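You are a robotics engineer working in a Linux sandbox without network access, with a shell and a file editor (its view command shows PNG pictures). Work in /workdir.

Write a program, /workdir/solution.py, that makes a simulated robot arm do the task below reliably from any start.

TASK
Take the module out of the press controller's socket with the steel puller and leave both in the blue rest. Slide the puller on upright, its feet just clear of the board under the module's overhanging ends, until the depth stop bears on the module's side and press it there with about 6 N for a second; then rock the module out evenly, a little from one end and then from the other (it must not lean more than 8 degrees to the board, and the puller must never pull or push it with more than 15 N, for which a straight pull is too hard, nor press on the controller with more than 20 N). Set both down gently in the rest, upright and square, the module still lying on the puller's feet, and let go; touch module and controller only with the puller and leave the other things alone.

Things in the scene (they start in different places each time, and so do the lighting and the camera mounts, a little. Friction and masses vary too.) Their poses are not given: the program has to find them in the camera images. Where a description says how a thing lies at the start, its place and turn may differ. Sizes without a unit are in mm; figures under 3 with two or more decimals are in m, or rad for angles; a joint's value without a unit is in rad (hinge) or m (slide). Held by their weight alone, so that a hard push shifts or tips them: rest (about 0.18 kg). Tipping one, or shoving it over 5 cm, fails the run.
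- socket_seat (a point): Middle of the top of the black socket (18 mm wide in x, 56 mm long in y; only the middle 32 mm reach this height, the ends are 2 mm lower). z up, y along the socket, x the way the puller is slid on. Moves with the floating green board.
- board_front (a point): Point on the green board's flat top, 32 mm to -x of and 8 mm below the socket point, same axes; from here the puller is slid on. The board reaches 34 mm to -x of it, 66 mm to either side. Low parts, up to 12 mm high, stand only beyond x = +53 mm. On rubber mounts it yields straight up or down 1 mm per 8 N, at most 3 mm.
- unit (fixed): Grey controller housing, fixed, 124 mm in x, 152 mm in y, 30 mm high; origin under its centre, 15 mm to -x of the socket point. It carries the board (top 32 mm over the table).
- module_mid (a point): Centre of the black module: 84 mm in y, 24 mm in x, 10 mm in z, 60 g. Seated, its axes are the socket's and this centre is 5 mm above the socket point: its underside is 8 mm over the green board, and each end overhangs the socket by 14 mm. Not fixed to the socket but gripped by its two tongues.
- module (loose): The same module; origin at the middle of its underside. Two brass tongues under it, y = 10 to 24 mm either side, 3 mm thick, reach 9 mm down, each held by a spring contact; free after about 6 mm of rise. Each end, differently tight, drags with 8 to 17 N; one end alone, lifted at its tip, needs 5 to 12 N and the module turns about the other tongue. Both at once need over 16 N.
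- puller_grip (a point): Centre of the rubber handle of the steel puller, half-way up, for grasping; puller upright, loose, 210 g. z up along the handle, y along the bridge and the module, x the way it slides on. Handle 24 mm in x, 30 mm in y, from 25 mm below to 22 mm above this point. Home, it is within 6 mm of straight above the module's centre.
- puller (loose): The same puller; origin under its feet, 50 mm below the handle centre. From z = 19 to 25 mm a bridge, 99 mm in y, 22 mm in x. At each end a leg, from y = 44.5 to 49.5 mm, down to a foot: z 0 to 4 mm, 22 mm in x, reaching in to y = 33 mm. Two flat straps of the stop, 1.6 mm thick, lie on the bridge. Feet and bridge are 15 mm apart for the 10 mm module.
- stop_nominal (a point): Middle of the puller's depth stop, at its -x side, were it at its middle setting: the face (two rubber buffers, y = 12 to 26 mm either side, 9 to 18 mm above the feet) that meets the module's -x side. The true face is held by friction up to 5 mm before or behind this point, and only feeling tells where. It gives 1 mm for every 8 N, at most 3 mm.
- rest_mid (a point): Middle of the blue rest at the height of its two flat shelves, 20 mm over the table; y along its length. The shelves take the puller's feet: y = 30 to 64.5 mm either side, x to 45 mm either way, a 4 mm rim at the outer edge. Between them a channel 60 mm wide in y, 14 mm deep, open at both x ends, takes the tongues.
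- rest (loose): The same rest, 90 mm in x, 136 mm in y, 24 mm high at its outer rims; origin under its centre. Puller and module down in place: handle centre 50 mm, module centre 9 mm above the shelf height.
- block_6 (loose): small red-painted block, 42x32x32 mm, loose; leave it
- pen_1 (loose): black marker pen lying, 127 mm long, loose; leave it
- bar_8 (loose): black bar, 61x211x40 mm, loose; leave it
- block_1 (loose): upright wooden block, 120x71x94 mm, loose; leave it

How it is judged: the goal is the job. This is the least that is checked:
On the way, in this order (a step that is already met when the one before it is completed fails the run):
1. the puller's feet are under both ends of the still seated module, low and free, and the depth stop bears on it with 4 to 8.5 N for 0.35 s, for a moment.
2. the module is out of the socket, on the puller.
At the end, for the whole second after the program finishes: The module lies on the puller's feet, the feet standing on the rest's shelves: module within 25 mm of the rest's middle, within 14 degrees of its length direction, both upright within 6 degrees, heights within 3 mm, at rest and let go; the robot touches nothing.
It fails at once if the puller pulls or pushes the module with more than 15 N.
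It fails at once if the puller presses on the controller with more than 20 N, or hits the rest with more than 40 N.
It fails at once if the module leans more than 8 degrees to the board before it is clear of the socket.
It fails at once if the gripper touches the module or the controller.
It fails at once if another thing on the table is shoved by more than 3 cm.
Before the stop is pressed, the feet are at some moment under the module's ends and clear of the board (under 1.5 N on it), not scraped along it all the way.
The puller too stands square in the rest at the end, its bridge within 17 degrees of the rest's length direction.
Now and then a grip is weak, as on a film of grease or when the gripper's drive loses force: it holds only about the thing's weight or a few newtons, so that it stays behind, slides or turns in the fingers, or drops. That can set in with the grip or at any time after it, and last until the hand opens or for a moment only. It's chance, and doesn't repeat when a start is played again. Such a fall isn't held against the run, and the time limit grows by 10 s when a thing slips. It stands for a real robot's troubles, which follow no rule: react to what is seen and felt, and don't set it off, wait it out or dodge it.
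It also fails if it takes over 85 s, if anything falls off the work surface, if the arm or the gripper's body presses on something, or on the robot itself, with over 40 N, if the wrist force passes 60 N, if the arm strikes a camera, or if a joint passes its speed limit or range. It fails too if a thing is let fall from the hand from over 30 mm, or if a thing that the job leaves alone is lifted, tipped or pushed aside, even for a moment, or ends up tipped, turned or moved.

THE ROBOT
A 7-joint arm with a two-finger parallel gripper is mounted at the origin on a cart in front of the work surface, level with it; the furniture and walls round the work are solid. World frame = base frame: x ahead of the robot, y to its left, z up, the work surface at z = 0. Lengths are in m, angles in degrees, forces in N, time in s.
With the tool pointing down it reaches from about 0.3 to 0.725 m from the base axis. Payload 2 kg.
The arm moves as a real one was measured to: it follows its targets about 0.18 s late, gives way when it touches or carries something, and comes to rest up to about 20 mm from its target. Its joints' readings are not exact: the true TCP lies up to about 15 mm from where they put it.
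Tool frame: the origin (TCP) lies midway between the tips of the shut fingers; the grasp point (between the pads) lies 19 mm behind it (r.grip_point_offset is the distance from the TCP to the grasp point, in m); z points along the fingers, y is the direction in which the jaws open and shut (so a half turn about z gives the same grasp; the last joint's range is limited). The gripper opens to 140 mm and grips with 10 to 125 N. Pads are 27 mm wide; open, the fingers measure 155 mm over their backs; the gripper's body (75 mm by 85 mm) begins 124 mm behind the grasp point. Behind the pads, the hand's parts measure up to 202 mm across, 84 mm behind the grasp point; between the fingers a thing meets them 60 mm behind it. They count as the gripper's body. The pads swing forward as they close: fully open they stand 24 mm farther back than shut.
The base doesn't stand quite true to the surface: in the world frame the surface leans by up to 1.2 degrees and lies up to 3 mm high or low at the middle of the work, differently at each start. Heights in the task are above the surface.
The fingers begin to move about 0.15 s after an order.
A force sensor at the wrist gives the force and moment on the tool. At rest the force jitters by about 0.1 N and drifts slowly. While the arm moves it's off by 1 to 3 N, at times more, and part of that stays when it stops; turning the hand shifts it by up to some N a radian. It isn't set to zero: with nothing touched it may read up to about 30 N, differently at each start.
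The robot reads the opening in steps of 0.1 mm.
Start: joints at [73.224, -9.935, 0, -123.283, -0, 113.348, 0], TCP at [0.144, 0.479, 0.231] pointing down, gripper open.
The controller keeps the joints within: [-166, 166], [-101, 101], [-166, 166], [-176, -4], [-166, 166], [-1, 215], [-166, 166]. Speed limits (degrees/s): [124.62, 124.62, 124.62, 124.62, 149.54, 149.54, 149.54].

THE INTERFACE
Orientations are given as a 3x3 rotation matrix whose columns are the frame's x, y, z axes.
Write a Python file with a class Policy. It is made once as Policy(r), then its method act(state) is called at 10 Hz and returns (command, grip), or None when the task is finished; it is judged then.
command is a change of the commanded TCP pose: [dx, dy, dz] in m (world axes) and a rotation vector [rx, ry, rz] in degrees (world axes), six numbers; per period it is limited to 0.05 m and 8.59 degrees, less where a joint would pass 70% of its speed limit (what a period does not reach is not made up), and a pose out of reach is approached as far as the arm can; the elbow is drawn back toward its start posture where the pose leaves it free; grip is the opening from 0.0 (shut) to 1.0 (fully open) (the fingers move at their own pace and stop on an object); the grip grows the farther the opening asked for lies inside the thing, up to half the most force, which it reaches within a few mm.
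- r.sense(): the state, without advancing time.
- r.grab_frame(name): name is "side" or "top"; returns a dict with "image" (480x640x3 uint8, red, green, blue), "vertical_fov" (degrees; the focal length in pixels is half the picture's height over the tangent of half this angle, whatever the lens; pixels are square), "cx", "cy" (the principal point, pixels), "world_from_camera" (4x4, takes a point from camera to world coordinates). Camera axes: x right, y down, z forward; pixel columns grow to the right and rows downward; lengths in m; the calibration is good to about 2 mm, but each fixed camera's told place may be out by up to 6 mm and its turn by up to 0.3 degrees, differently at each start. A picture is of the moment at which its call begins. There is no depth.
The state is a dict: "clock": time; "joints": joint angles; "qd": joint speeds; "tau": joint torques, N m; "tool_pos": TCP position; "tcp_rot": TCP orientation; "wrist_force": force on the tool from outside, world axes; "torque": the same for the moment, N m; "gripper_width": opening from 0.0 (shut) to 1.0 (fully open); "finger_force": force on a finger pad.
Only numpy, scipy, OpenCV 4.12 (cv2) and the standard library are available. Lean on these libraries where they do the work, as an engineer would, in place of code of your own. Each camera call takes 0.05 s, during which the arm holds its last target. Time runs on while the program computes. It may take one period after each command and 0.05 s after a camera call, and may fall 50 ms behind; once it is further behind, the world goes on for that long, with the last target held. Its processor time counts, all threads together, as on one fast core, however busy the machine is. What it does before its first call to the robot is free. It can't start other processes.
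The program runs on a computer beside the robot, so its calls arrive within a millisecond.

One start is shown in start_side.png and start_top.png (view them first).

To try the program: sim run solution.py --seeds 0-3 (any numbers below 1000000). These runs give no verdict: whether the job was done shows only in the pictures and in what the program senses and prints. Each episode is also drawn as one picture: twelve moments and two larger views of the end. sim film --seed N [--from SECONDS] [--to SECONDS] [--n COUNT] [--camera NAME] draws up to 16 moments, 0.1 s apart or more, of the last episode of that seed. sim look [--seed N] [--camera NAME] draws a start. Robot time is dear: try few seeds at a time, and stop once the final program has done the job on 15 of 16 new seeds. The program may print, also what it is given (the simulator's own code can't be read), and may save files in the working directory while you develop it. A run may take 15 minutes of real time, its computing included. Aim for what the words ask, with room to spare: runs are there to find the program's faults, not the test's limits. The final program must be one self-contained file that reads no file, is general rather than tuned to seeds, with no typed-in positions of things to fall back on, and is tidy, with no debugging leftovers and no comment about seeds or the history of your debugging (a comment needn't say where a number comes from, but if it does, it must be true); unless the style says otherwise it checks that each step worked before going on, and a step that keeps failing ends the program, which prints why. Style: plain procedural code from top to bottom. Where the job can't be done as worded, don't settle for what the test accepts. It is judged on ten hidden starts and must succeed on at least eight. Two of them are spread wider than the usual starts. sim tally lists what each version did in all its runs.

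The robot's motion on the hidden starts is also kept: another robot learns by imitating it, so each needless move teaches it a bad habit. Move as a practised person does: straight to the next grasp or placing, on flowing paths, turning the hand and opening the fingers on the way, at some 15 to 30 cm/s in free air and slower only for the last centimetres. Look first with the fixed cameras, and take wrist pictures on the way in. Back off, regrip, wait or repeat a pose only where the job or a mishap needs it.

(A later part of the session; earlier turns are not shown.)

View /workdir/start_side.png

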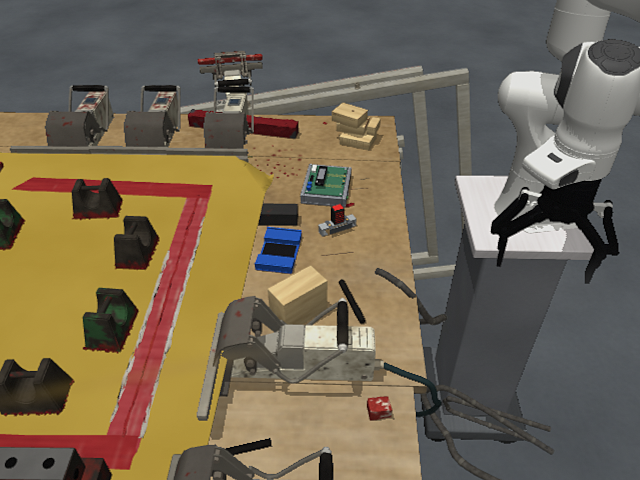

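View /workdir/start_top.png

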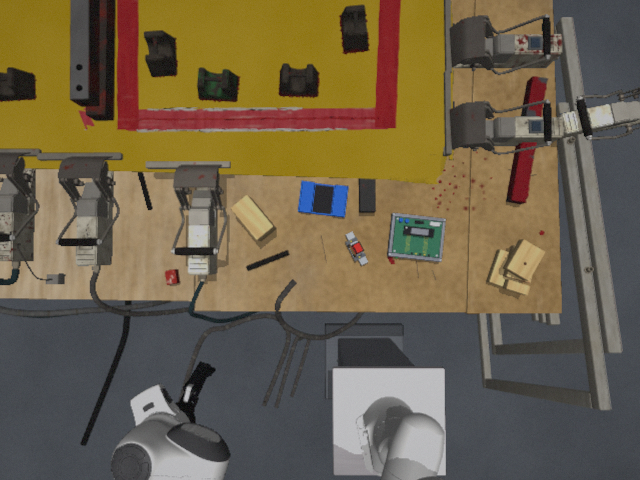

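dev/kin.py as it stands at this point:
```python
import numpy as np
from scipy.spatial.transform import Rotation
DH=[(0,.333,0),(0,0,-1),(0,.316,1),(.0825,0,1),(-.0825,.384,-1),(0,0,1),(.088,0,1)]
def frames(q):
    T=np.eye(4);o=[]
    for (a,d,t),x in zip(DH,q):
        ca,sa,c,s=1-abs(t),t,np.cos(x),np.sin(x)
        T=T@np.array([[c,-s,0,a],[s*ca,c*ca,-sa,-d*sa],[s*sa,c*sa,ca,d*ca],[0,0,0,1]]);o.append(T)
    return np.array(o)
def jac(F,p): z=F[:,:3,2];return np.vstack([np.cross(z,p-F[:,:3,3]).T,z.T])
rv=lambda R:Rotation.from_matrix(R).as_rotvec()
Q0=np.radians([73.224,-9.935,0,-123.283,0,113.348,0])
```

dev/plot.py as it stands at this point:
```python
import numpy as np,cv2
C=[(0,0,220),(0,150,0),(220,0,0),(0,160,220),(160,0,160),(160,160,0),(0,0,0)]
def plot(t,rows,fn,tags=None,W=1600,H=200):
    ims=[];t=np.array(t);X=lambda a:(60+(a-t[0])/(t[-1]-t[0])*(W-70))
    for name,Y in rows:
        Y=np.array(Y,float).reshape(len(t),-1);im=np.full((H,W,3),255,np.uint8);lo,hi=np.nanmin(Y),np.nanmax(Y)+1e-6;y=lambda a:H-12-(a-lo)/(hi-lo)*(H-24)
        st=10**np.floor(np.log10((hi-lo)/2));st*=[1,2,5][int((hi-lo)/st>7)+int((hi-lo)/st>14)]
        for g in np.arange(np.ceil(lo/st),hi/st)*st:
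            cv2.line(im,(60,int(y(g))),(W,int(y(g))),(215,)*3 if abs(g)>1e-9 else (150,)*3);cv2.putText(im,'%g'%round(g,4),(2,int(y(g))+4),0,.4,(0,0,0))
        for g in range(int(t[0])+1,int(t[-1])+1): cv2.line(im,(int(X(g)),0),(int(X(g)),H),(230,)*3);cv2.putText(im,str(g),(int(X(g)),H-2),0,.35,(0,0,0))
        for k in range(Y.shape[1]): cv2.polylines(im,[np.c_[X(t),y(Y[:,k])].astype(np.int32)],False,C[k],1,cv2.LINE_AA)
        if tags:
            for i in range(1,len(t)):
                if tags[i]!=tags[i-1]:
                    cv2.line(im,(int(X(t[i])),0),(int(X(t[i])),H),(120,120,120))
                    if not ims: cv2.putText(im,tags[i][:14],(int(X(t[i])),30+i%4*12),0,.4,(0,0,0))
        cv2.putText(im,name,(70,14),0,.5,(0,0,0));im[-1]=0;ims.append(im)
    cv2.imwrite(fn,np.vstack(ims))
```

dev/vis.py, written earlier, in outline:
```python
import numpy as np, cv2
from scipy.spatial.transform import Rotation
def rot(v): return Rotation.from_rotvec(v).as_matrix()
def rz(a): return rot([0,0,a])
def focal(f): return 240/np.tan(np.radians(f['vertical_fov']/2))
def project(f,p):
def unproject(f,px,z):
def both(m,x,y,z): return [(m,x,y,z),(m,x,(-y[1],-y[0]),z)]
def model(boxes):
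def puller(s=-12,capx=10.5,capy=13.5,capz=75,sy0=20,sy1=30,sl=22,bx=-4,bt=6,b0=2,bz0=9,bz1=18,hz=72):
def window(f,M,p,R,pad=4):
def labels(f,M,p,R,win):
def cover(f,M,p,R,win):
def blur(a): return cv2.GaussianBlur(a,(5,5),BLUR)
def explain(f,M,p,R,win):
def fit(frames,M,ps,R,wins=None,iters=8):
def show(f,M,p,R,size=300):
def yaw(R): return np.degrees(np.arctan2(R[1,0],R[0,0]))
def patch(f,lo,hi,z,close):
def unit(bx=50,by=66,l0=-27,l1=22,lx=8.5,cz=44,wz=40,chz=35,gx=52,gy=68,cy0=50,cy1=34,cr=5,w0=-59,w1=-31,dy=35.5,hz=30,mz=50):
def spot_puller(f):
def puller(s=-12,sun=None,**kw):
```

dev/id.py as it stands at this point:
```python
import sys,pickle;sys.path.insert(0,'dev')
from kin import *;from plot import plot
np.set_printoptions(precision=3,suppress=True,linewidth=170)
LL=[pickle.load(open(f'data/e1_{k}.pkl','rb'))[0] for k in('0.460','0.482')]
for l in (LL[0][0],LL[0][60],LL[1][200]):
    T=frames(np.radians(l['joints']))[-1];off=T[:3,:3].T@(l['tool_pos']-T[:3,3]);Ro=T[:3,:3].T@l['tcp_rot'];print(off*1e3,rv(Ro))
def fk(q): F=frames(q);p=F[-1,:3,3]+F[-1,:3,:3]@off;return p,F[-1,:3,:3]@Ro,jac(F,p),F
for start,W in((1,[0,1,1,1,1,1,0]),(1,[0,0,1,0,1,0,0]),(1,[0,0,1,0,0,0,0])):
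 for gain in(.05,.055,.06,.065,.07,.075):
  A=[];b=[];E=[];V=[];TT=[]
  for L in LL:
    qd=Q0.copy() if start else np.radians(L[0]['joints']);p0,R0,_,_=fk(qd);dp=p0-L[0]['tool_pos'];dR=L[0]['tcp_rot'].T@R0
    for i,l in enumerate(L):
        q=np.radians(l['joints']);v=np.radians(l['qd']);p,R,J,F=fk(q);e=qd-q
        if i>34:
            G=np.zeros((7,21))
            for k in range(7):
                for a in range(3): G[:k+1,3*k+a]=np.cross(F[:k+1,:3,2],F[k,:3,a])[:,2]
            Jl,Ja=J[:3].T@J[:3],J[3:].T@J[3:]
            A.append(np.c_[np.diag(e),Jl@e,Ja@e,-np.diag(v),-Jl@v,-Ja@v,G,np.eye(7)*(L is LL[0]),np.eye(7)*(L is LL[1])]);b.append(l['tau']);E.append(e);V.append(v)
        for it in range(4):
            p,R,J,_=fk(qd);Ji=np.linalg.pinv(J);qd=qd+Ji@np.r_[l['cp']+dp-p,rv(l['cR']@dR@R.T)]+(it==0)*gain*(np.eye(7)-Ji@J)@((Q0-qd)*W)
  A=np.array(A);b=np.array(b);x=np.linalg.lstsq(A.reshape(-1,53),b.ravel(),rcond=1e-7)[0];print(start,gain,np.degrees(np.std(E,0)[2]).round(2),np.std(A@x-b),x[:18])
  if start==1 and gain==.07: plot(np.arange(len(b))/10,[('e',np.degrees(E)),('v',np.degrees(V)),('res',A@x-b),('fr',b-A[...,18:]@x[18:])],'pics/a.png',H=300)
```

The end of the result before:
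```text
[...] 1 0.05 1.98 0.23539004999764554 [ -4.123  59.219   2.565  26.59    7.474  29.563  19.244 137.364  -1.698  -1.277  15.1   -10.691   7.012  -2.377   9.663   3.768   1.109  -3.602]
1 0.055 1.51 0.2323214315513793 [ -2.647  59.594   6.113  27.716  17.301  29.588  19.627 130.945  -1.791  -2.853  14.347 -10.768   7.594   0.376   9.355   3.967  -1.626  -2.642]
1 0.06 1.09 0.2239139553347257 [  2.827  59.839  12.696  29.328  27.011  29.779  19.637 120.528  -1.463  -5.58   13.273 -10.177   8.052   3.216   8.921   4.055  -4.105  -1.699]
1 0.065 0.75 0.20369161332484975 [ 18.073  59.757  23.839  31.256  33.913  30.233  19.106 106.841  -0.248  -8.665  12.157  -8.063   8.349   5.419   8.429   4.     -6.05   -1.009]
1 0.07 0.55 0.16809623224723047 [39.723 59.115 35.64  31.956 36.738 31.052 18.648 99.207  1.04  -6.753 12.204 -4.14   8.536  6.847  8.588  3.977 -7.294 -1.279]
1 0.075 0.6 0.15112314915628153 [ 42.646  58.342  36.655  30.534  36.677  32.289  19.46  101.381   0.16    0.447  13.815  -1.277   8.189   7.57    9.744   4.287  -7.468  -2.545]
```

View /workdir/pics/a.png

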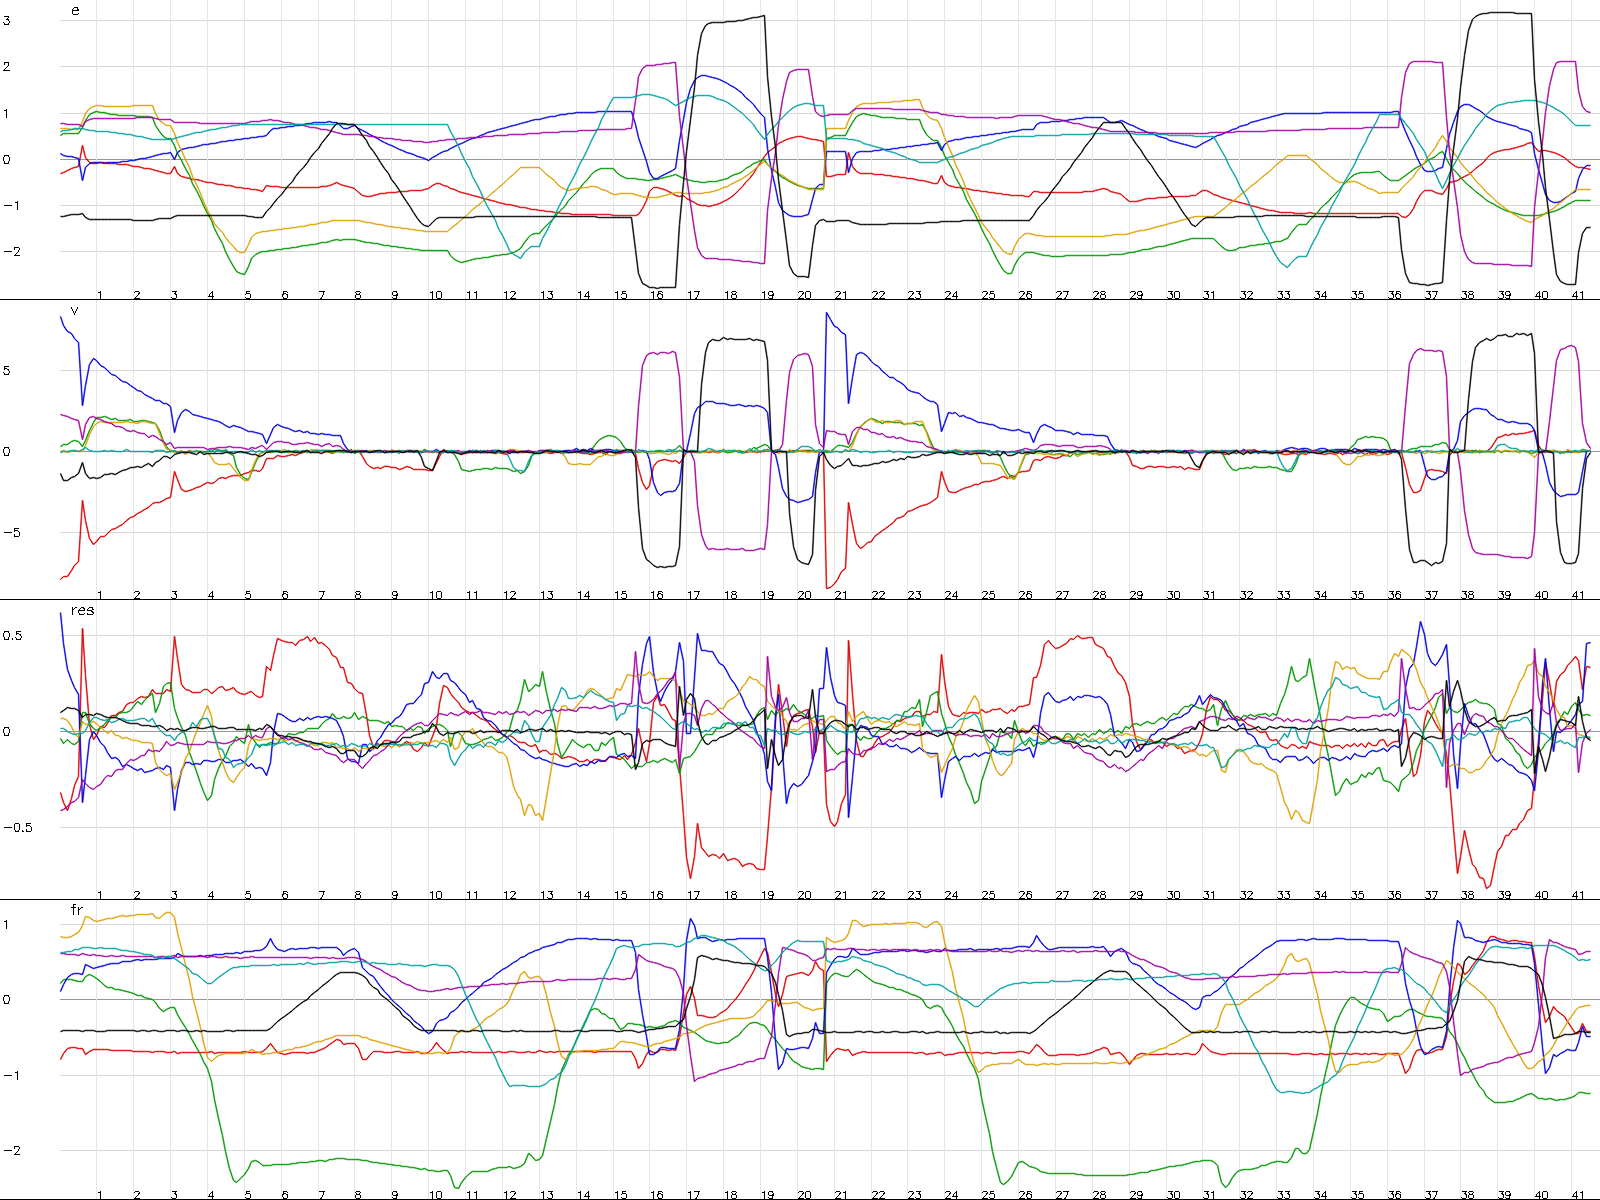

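```bash
cd /workdir; python3 - <<'E'
s=open('dev/id.py').read()
s=s.replace("Jl,Ja=J","J=jac(F,F[-1,:3,3]+F[-1,:3,2]*.107);Jl,Ja=J").replace("(.05,.055,.06,.065,.07,.075)","(.066,.068,.07,.072,.074,.076)").replace("gain==.07:","gain==.07 and sum(W)==2:")
open('dev/id.py','w').write(s)
E
python3 dev/id.py
```

View /workdir/pics/a.png

```text
[  0.     -0.    350.866] [ 0.  0. -0.]
[  0.     -0.    350.866] [ 0.  0. -0.]
[  0.     -0.    350.866] [ 0.  0. -0.]
1 0.066 0.48 0.12437798432549368 [ 34.145  36.402  35.356  28.63   37.865  25.943  11.297 332.99   12.414  -1.275   7.672  -0.348   5.638   7.092   2.73    1.943  58.681   1.547]
1 0.068 0.53 0.10025370890103208 [ 40.479  36.472  42.983  28.508  37.29   26.277  11.228 327.797  12.647   2.056   8.215   2.431   5.679   6.993   2.846   1.949  55.542   1.484]
1 0.07 0.61 0.08016574061130206 [ 41.971  36.137  46.781  28.033  36.379  26.6    11.234 326.841  12.68    5.279   9.054   4.954   5.826   6.718   3.001   1.969  51.605   1.441]
1 0.072 0.71 0.07059186609847241 [ 40.011  35.623  46.35   27.414  35.259  26.866  11.279 328.495  12.601   7.719   9.953   6.643   6.036   6.355   3.177   1.995  47.667   1.379]
1 0.074 0.82 0.07187839994016401 [ 36.62   35.153  43.045  26.862  34.044  27.047  11.31  330.736  12.517   9.337  10.729   7.434   6.284   5.967   3.344   2.012  44.125   1.296]
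1 0.076 0.94 0.07889222231500735 [ 33.031  34.809  38.58   26.453  32.815  27.142  11.303 332.66   12.467  10.35   11.314   7.585   6.543   5.583   3.483   2.015  41.169   1.208]
1 0.066 0.47 0.11641352194940742 [ 36.057  36.115  38.851  28.477  37.265  26.048  11.156 334.918  12.578  -1.403   7.52   -0.74    5.254   6.984   2.713   1.905  62.135   1.517]
1 0.068 0.51 0.09271264177613421 [ 40.601  35.958  45.357  28.173  36.643  26.405  11.126 331.925  12.734   1.828   8.166   1.835   5.275   6.858   2.855   1.921  59.271   1.449]
1 0.07 0.6 0.07604475018174492 [ 40.536  35.495  47.452  27.591  35.728  26.731  11.173 332.434  12.696   4.768   9.066   4.031   5.435   6.578   3.034   1.952  55.397   1.389]
1 0.072 0.7 0.07119037346516943 [ 37.816  34.983  45.567  26.974  34.646  26.979  11.24  334.35   12.587   6.933   9.966   5.418   5.682   6.232   3.223   1.985  51.322   1.311]
1 0.074 0.81 0.07554631807494354 [ 34.264  34.587  41.464  26.482  33.498  27.133  11.278 336.152  12.498   8.376  10.707   6.039   5.972   5.871   3.39    2.005  47.573   1.22 ]
1 0.076 0.93 0.08354938765354537 [ 30.799  34.332  36.747  26.142  32.344  27.204  11.274 337.45   12.451   9.307  11.25    6.153   6.264   5.513   3.524   2.009  44.419   1.133]
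1 0.066 0.69 0.15684637631229767 [ 18.073  35.216  19.299  28.757  34.651  25.268  11.006 346.445  11.996  -7.129   7.063  -3.957   6.353   5.223   2.152   1.683  60.293   2.093]
1 0.068 0.61 0.14132579545308332 [ 26.104  35.64   25.3    29.203  35.893  25.594  11.083 338.346  12.158  -6.933   6.867  -2.649   6.393   5.819   2.288   1.746  59.8     1.947]
1 0.07 0.55 0.12324464084251051 [ 32.827  35.895  30.498  29.47   36.563  25.942  11.115 331.029  12.349  -5.511   7.015  -0.9     6.569   6.196   2.432   1.793  57.408   1.823]
1 0.072 0.55 0.10600670252142225 [ 36.494  35.889  33.92   29.454  36.729  26.266  11.152 326.462  12.467  -3.172   7.473   0.981   6.827   6.353   2.584   1.834  53.84    1.735]
1 0.074 0.58 0.09331802806108376 [ 36.952  35.656  35.204  29.172  36.487  26.537  11.217 325.097  12.476  -0.591   8.113   2.644   7.084   6.33    2.746   1.877  50.084   1.669]
1 0.076 0.64 0.08698732166822269 [ 35.297  35.32   34.636  28.737  35.941  26.745  11.297 325.901  12.41    1.714   8.801   3.885   7.296   6.186   2.912   1.919  46.709   1.6  ]
```

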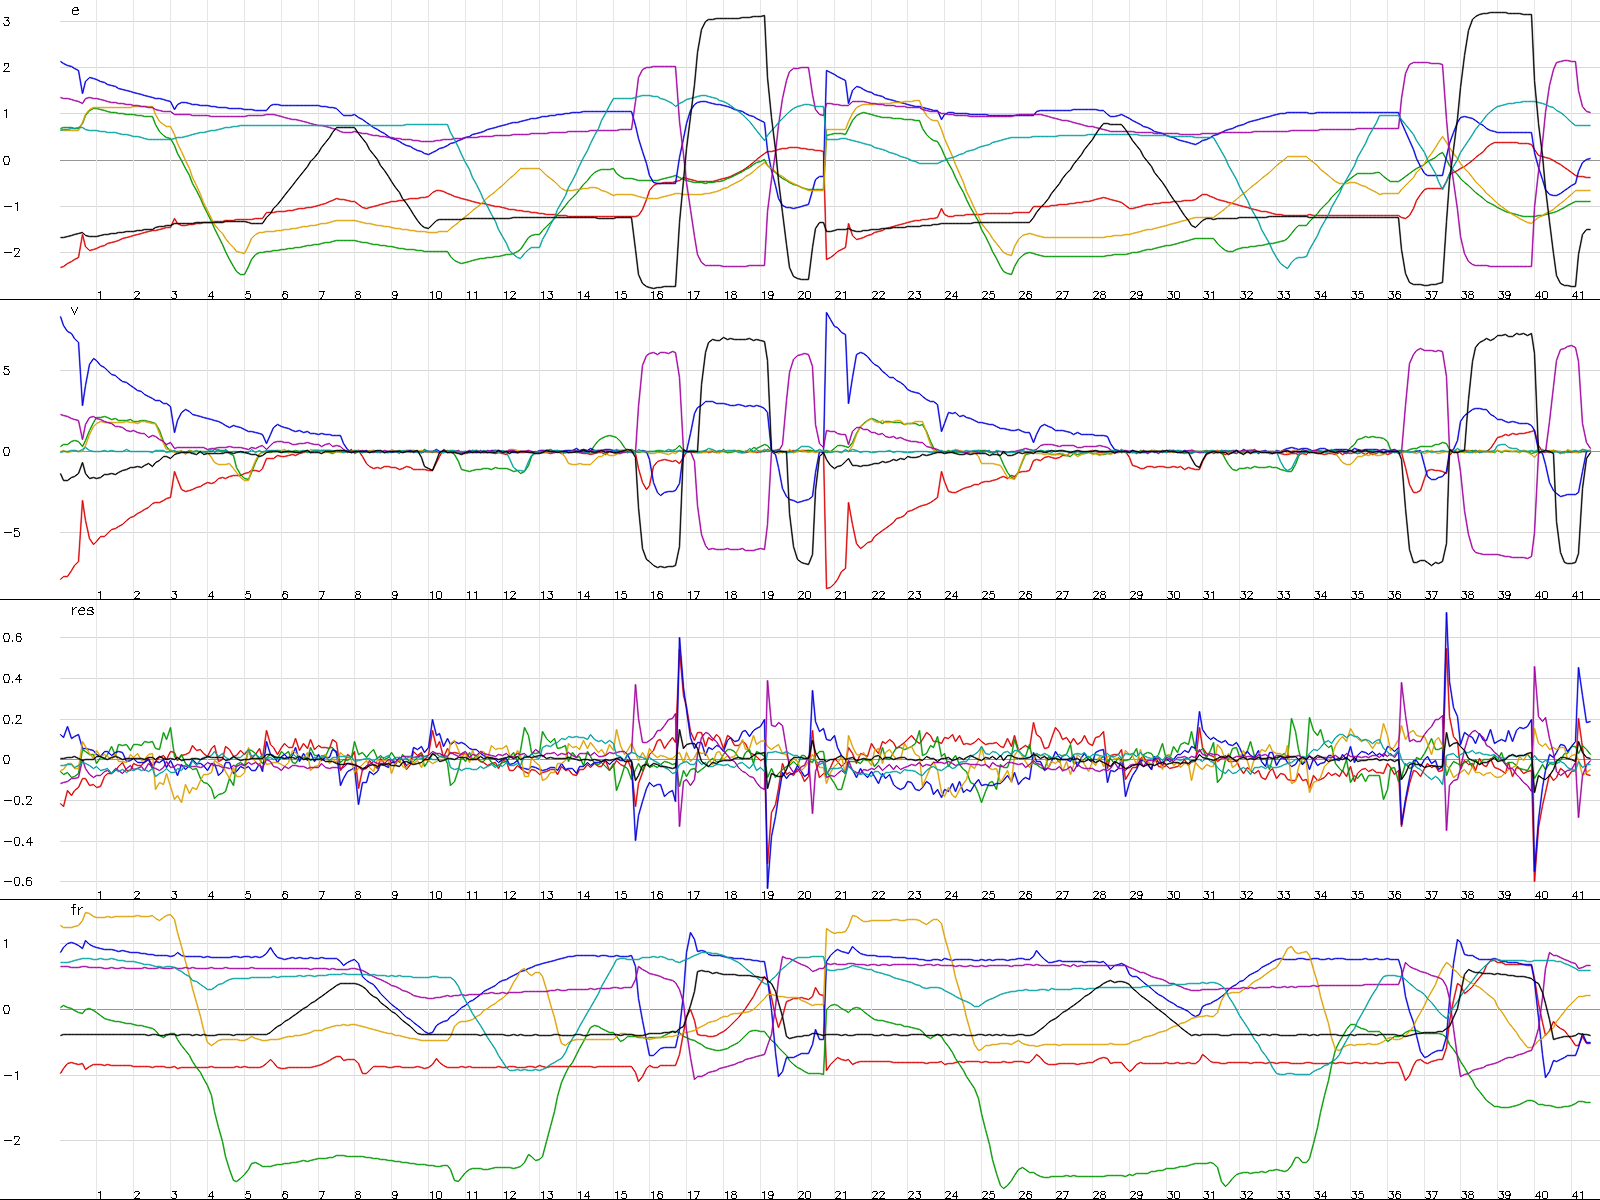

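```bash
cd /workdir; cat > dev/arm.py <<'E'
from kin import *
KQ=np.array([40,30,50,25,35,25,10.]);DQ=np.array([4,6,5,5,3,2,1.]);KX=np.repeat([400,15.],3);DX=np.repeat([37,2.],3)
MS=[4.97,.65,3.23,3.59,1.23,1.67,2.2];CM=np.array([[0,0,-.05],[0,-.029,0],[.0275,.039,-.0665],[-.053,.104,.027],[-.012,.041,-.038],[.06,-.014,-.01],[0,0,.17]]);IN=[.05,.02,.03,.03,.03,.004,.012]
def fk(q): F=frames(q);p=F[-1,:3,3]+F[-1,:3,2]*.350866;return p,F[-1,:3,:3],jac(F,p),F
def KD(F): J=jac(F,F[-1,:3,3]+F[-1,:3,2]*.107);return np.diag(KQ)+J.T*KX@J,np.diag(DQ)+J.T*DX@J
W=np.array([0,1,1,1,1,1,0])
def ik(qd,p,R,gain=.07,W=W):
    for it in range(3):
        a,B,J,_=fk(qd);Ji=np.linalg.pinv(J);qd=qd+Ji@np.r_[p-a,rv(R@B.T)]+(it==0)*gain*(np.eye(7)-Ji@J)@((Q0-qd)*W)
    return qd
class Arm:
    def __init__(s,q,qd,f,bias,delay=.02,ramp=.1,arm=.2,gain=.07):
        s.q=q.copy();s.v=np.zeros(7);s.qd=qd;s.f=f;s.bias=bias;s.t=0;s.T=[-1,0];s.Q=[qd,qd];s.delay=delay;s.ramp=ramp;s.arm=arm;s.gain=gain;s.lam=np.zeros(7)
    def step(s,p,R,dur=.1):
        s.qd=ik(s.qd,p,R,s.gain);s.T=s.T[-4:]+[s.t+1e-6,s.t+s.ramp];s.Q=s.Q[-4:]+[s.Q[-1],s.qd];Q=np.array(s.Q)
        _,_,J,F=fk(s.q);K,D=KD(F);M=np.eye(7)*s.arm
        for k in range(7):
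            j=jac(F,F[k,:3,3]+F[k,:3,:3]@CM[k]);j[:,k+1:]=0;M+=MS[k]*j[:3].T@j[:3]+IN[k]*j[3:].T@j[3:]
        n=int(round(dur/.0125));h=dur/n;A=np.linalg.inv(M+h*D)
        for i in range(n):
            s.t+=h;tq=np.array([np.interp(s.t-s.delay,s.T,Q[:,k]) for k in range(7)])
            v=A@(M@s.v+h*(K@(tq-s.q)-s.bias)+s.lam)
            for it in range(6):
                for k in range(7):
                    l=min(max(s.lam[k]-v[k]/A[k,k],-h*s.f[k]),h*s.f[k]);v+=A[k]*(l-s.lam[k]);s.lam[k]=l
            s.v=v;s.q=s.q+h*v
E
cat > dev/id2.py <<'E'
import sys,pickle;sys.path.insert(0,'dev')
from arm import *;from plot import plot
from scipy.optimize import least_squares
np.set_printoptions(precision=3,suppress=True,linewidth=170)
for key in ('0.460','0.482'):
    L=pickle.load(open(f'data/e1_{key}.pkl','rb'))[0]
    p0,R0,_,_=fk(Q0);dp=p0-L[0]['tool_pos'];dR=L[0]['tcp_rot'].T@R0;Q=np.array([l['joints'] for l in L]);t=np.array([l['clock'] for l in L])
    def run(x):
        a=Arm(np.radians(Q[0]),Q0,x[:7],x[7:14],x[14],x[15],x[16],x[17]);o=[a.q]
        for l,d in zip(L,np.diff(t)): a.step(l['cp']+dp,l['cR']@dR,d);o.append(a.q)
        return np.degrees(o)-Q
    x=np.r_[.8,1.1,.75,.95,.7,.85,.45,0,-1,0,.4,0,0,0,.02,.08,.2,.07]
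    def J(x): b=run(x).ravel();return np.array([(run(x+d).ravel()-b)/d.sum() for d in np.diag([.02]*14+[.003,-.003,.02,.0005])]).T
    x=least_squares(lambda x:run(x).ravel(),x,J,max_nfev=8,loss='soft_l1',f_scale=.1,x_scale='jac',bounds=([0]*7+[-5]*7+[0,.005,0,0],[5]*14+[.1,.1,2,1])).x
    print(x,run(x).std(0))
plot(t,[('res',run(x))],'pics/a.png',H=400)
E
time OMP_NUM_THREADS=1 python3 dev/id2.py
```

```text
[ 0.863  1.09   0.715  1.042  0.746  0.867  0.486 -0.108 -1.307  0.033  0.508 -0.112 -0.066  0.102  0.074  0.093  0.155  0.071] [0.152 0.131 0.07  0.113 0.052 0.033 0.094]
[ 0.767  1.111  0.603  0.982  0.7    0.844  0.456 -0.129 -1.451  0.182  0.519 -0.018 -0.082  0.073  0.092  0.098  0.033  0.072] [0.065 0.076 0.085 0.039 0.027 0.03  0.038]

real	1m27.824s
user	1m27.563s
sys	0m0.132s
```

```bash
cd /workdir; cat > dev/c1.py <<'E'
import sys,pickle;sys.path.insert(0,'dev')
from arm import *;from plot import plot
from scipy.optimize import brentq
rot=lambda v:Rotation.from_rotvec(v).as_matrix()
FR=np.array([.8,1.1,.66,1.0,.72,.85,.47]);BI=np.array([-.1,-1.35,.1,.5,-.05,-.07,.08])
DOWN=np.diag([1.,-1,-1])
def traj():
    p,R,_,_=fk(Q0);o=[]
    def go(p1,R1,n,sm=True):
        nonlocal p,R
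        for t in np.arange(1,n+1)/n:
            u=t*t*(3-2*t) if sm else t;o.append((p+(p1-p)*u,rot(u*rv(R1@R.T))@R))
        p,R=np.array(p1),R1
    go([.45,0,.1],rot([0,0,0.])@DOWN,28);go(p,R,3);go(p+[.008,-.008,-.06],R,10);go(p,R,10);go(p+[0,0,.06],R,7)
    go([.53,-.15,.09],rot([0,0,-1.3])@DOWN,20);go(p,R,4);go(p+[.003,.003,-.015],R,12,0);go(p,rot([.02,0,0])@R,10,0);go(p+[0,-.002,.002],R,4);go(p,R,5);go(p+[.03,.008,0],R,18,0);go(p,R,10)
    for a in(.06,-.12,.12):go(p+[0,0,.002],rot([a,0,0])@R,15)
    return o
def run(k,dl,comp,seed,pl=False):
    g=np.random.default_rng(seed);a=Arm(Q0,Q0,FR*(1+.08*g.standard_normal(7)),BI+.1*g.standard_normal(7),.08,.095,.1)
    s=np.zeros(7);e=np.zeros(7);c=np.zeros(6);T=traj();hist=[fk(Q0)[:2]]*5;last=hist[0];E=[];CC=[];S=[]
    for p,R in T:
        pm,Rm,J,F=fk(a.q);K,_=KD(F)
        err=sum(w*np.r_[h[0]-pm,rv(h[1]@Rm.T)] for w,h in zip(LAGW,hist[::-1]));E.append(err)
        sp=np.linalg.norm(hist[-1][0]-hist[0][0])+.1*np.linalg.norm(rv(hist[-1][1]@hist[0][1].T))
        c=c+k*err/(1+(sp/.015)**2);hist=hist[1:]+[(p,R)]
        aim=(p+c[:3],rot(c[3:])@R);dx=np.r_[aim[0]-last[0],rv(aim[1]@last[1].T)];last=aim
        dq=np.linalg.pinv(J)@dx;n=np.linalg.svd(J)[2][-1];pull=.07*n@((Q0-a.q-e)*W);C=np.linalg.inv(K)
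        def st(b): s1=np.clip(s+(dq+b*n)/dl,-1,1);return s1,C@(BI+comp*FR*s1)
        s,e=st(brentq(lambda b:b+n@(st(b)[1]-e)-pull,-1,1));d=J@e;CC.append(d+c);S.append(s)
        a.step(aim[0]+d[:3],rot(d[3:])@aim[1])
    E=np.array(E)*[1e3,1e3,1e3,57,57,57]
    if pl: plot(np.arange(len(E))/10,[('e',np.clip(E[:,:3],-4,4)),('r',np.clip(E[:,3:],-1,1)),('c',np.array(CC)[:,:3]*1e3),('s',S)],'pics/a.png',H=250)
    return np.r_[np.sqrt((E[88:140]**2).mean(0)),abs(E[112:135,:3]).max(0)]
LAGW=[0,.3,.45,.25,0]
np.set_printoptions(precision=2,suppress=True,linewidth=170)
for k in(.12,.2,.3):
  for dl in(.0003,.0008,.002):
    for comp in(.8,.92): print(k,dl,comp,np.mean([run(k,dl,comp,s) for s in range(4)],0))
print(np.mean([run(.3,.001,0,s) for s in range(4)],0))
run(.2,.0008,.9,1,True)
E
time OMP_NUM_THREADS=1 python3 dev/c1.py
```

View /workdir/pics/a.png

```text
0.12 0.0003 0.8 [0.95 0.48 0.23 0.1  0.17 0.15 1.65 0.75 0.38]
0.12 0.0003 0.92 [0.58 0.47 0.24 0.08 0.09 0.08 0.67 0.81 0.58]
0.12 0.0008 0.8 [0.92 0.48 0.27 0.1  0.17 0.15 1.68 0.73 0.44]
0.12 0.0008 0.92 [0.61 0.5  0.31 0.08 0.08 0.09 0.69 0.77 0.72]
0.12 0.002 0.8 [0.83 0.49 0.31 0.1  0.17 0.14 1.56 0.67 0.38]
0.12 0.002 0.92 [0.69 0.54 0.36 0.08 0.08 0.08 0.85 0.81 0.81]
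0.2 0.0003 0.8 [0.83 0.61 0.29 0.13 0.14 0.12 1.27 0.65 0.63]
0.2 0.0003 0.92 [0.47 0.5  0.29 0.09 0.07 0.08 0.57 0.68 0.65]
0.2 0.0008 0.8 [0.81 0.54 0.31 0.11 0.15 0.13 1.11 0.66 0.62]
0.2 0.0008 0.92 [0.53 0.51 0.36 0.08 0.07 0.08 0.54 0.71 0.87]
0.2 0.002 0.8 [0.78 0.52 0.34 0.11 0.14 0.12 0.93 0.67 0.67]
0.2 0.002 0.92 [0.57 0.5  0.36 0.08 0.07 0.07 0.67 0.77 0.76]
0.3 0.0003 0.8 [0.79 0.56 0.47 0.11 0.13 0.09 0.87 0.78 1.17]
0.3 0.0003 0.92 [0.43 0.47 0.4  0.08 0.06 0.06 0.72 0.8  0.88]
0.3 0.0008 0.8 [0.69 0.53 0.35 0.11 0.12 0.1  0.68 0.67 0.67]
0.3 0.0008 0.92 [0.49 0.46 0.42 0.07 0.07 0.07 0.69 0.76 0.91]
0.3 0.002 0.8 [0.62 0.53 0.37 0.11 0.12 0.1  0.53 0.66 0.57]
0.3 0.002 0.92 [0.57 0.5  0.61 0.08 0.07 0.07 0.92 0.93 1.39]
[1.55 0.92 1.53 0.23 0.44 0.41 1.75 1.02 3.79]

real	0m29.830s
user	0m29.663s
sys	0m0.076s
```

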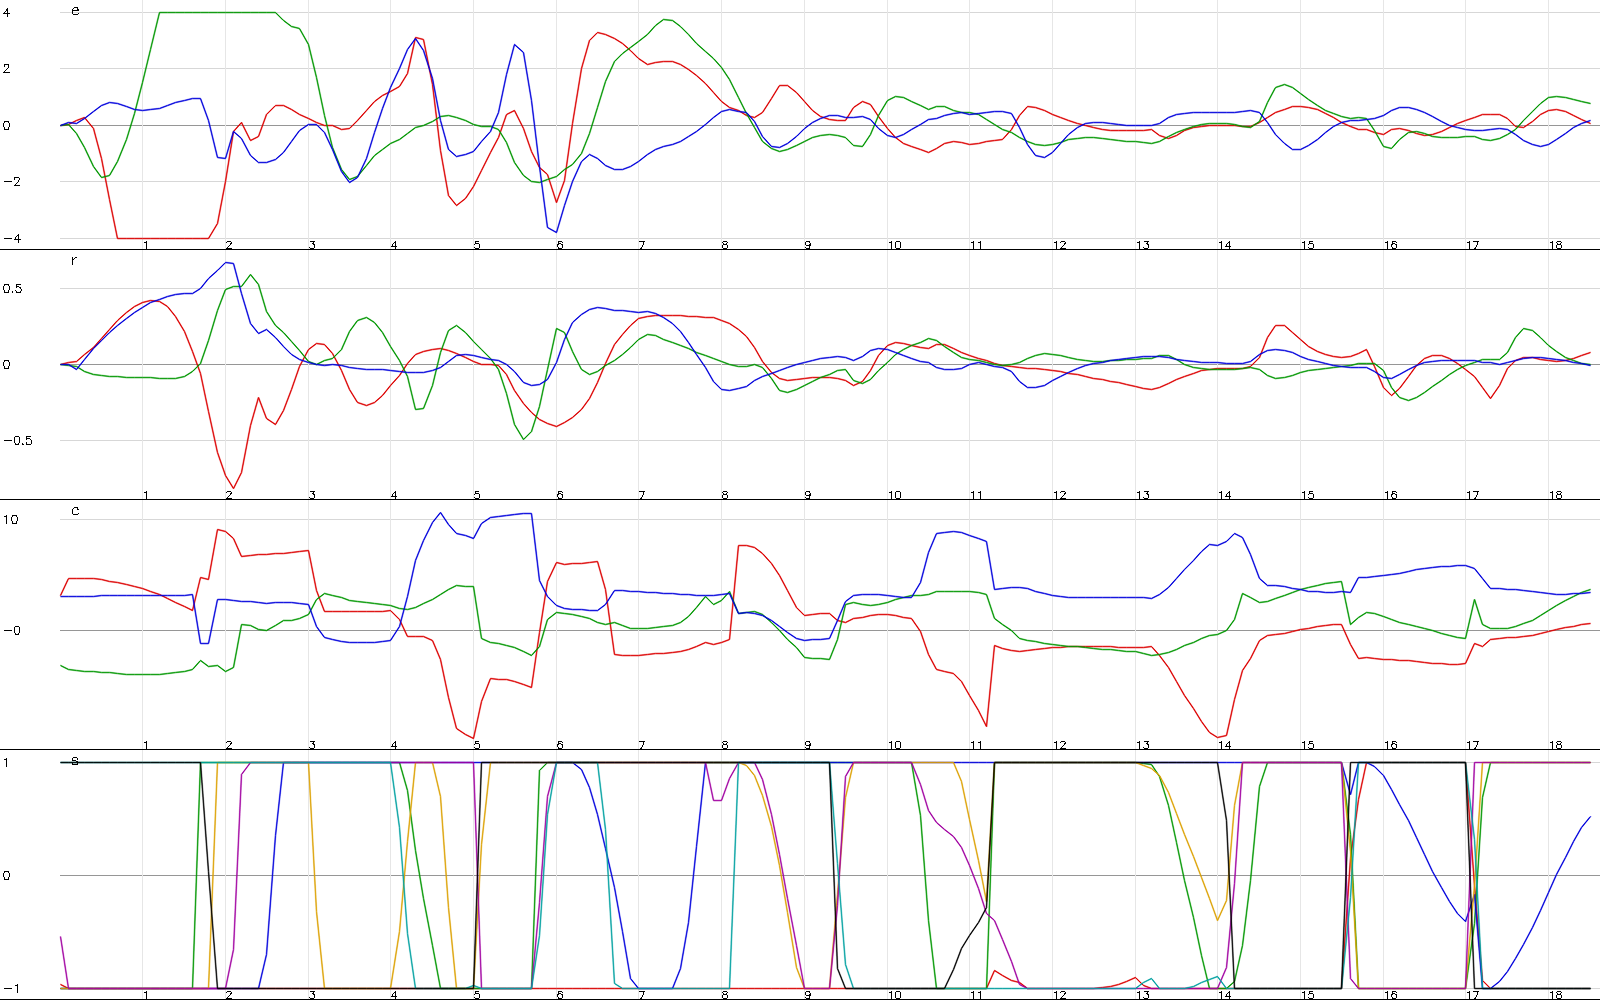

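```bash
cd /workdir; cat > dev/t4.py <<'E'
import sys,pickle,inspect;sys.path.insert(0,'dev')
from vis import *
from multiprocessing import Pool
np.set_printoptions(precision=2,suppress=True,linewidth=160)
res=pickle.load(open('data/ur.pkl','rb'));F=[];S=[]
for i in range(16):
    fr=pickle.load(open(f'data/s{i}.pkl','rb'))[0];F.append([fr['top'][0],fr['side'][0]]);a,b,R=res[i,'u'];S.append(([a,b],R,[window(f,unit(),q,R) for f,q in zip(F[i],(a,b))]))
P={k:v.default for k,v in inspect.signature(unit).parameters.items()}
def tot(a): M=unit(**a[1]);return sum(explain(f,M,p,s[1],w)[3] for fs,s in zip(F,a[0]) for f,p,w in zip(fs,s[0],s[2]))
with Pool(4) as pool:
  for it in range(6):
    S=[(*fit(F[i],unit(**P),*S[i])[:2],S[i][2]) for i in range(16)];best=tot((S,P))
    for k in P:
        c=[dict(P,**{k:round(P[k]+d,2)}) for d in (-1,-.3,.3,1)];v=pool.map(tot,[(S,x) for x in c])
        if min(v)<best:best=min(v);P=c[int(np.argmin(v))]
    print(it,best,P,flush=True)
out=[np.hstack([show(f,unit(**P),p,S[i][1],350) for f,p in zip(F[i],S[i][0])]) for i in(3,4,5)]
cv2.imwrite('pics/a.png',np.vstack(out))
# fingers
D=[]
for k in('0.460','0.482'):
    for fs,st in pickle.load(open(f'data/e1_{k}.pkl','rb'))[1][1:]: D.append((k=='0.482',fs[1],st))
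print(D[0][2]['gripper_width'])
def fing(x): return model(both('black',(-x[0],x[0]),(x[1],x[2]),(6,x[3]))+both('black',(-x[4],x[4]),(x[5],x[6]),(x[3],110)))
def c(x):
    M=fing(x);t=0
    for k,f,st in D:
        p=st['tool_pos'];R=st['tcp_rot']@np.diag([1,-1,-1]);q=project(f,p).astype(int);w=(q-[30,25],q+[35,20]);I=f['image'][w[0][1]:w[1][1],w[0][0]:w[1][0]].max(2)
        t+=((np.clip((60.-I)/30,0,1)-blur(1-cover(f,M,p+np.array([x[7+2*k],0,x[8+2*k]])/1e3,R,w)[...,0]))**2).sum()
    return t
x=np.array([13.5,35,45,60,18,35,65,-10,-10,-15,-10.]);b=c(x)
for d in(4,2,2,1,1,1,.5,.5):
    for i in range(len(x))[::-1]:
        for s in(-d,d):
            y=x.copy();y[i]+=s;v=c(y)
            if v<b:b=v;x=y
print(x,b)
E
OMP_NUM_THREADS=1 python3 dev/t4.py
```

View /workdir/pics/a.png

```text
0 75038.06528989995 {'bx': 50.3, 'by': 65, 'l0': -26, 'l1': 21.7, 'lx': 8.2, 'cz': 43, 'wz': 39, 'chz': 34, 'gx': 52.3, 'gy': 67, 'cy0': 51, 'cy1': 34.3, 'cr': 4.7, 'w0': -58, 'w1': -31, 'dy': 35.2, 'hz': 29, 'mz': 50}
1 74689.84435234412 {'bx': 50.6, 'by': 65.3, 'l0': -26, 'l1': 21.7, 'lx': 8.2, 'cz': 42.7, 'wz': 38, 'chz': 33, 'gx': 52.0, 'gy': 67, 'cy0': 51.3, 'cy1': 34.3, 'cr': 4.7, 'w0': -58.3, 'w1': -31, 'dy': 35.5, 'hz': 29, 'mz': 50}
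2 74590.39250125011 {'bx': 50.6, 'by': 65.3, 'l0': -26, 'l1': 22.0, 'lx': 8.2, 'cz': 42.7, 'wz': 37.7, 'chz': 33.3, 'gx': 52.0, 'gy': 67, 'cy0': 51.3, 'cy1': 34.3, 'cr': 4.7, 'w0': -58.3, 'w1': -31.3, 'dy': 35.5, 'hz': 29, 'mz': 50}
3 74593.97462015312 {'bx': 50.6, 'by': 65.3, 'l0': -26, 'l1': 22.0, 'lx': 8.2, 'cz': 42.7, 'wz': 37.4, 'chz': 33.0, 'gx': 52.0, 'gy': 67, 'cy0': 51.3, 'cy1': 34.3, 'cr': 4.7, 'w0': -58.6, 'w1': -31.3, 'dy': 35.5, 'hz': 29, 'mz': 50}
4 74598.16329631573 {'bx': 50.6, 'by': 65.3, 'l0': -26, 'l1': 22.0, 'lx': 8.2, 'cz': 42.7, 'wz': 37.4, 'chz': 33.0, 'gx': 52.0, 'gy': 67, 'cy0': 51.3, 'cy1': 34.3, 'cr': 4.7, 'w0': -58.6, 'w1': -31.3, 'dy': 35.8, 'hz': 29, 'mz': 50}
5 74606.8435448505 {'bx': 50.6, 'by': 65.3, 'l0': -26.3, 'l1': 22.0, 'lx': 8.2, 'cz': 42.7, 'wz': 37.4, 'chz': 33.0, 'gx': 52.0, 'gy': 67, 'cy0': 51.3, 'cy1': 34.3, 'cr': 4.7, 'w0': -58.6, 'w1': -31.3, 'dy': 35.8, 'hz': 29, 'mz': 49.7}
0.5005000000000001
[ 11.5  35.5  43.   72.   13.   32.5  58.  -11.  -14.   -9.   -5. ] 994.3274966386111
```

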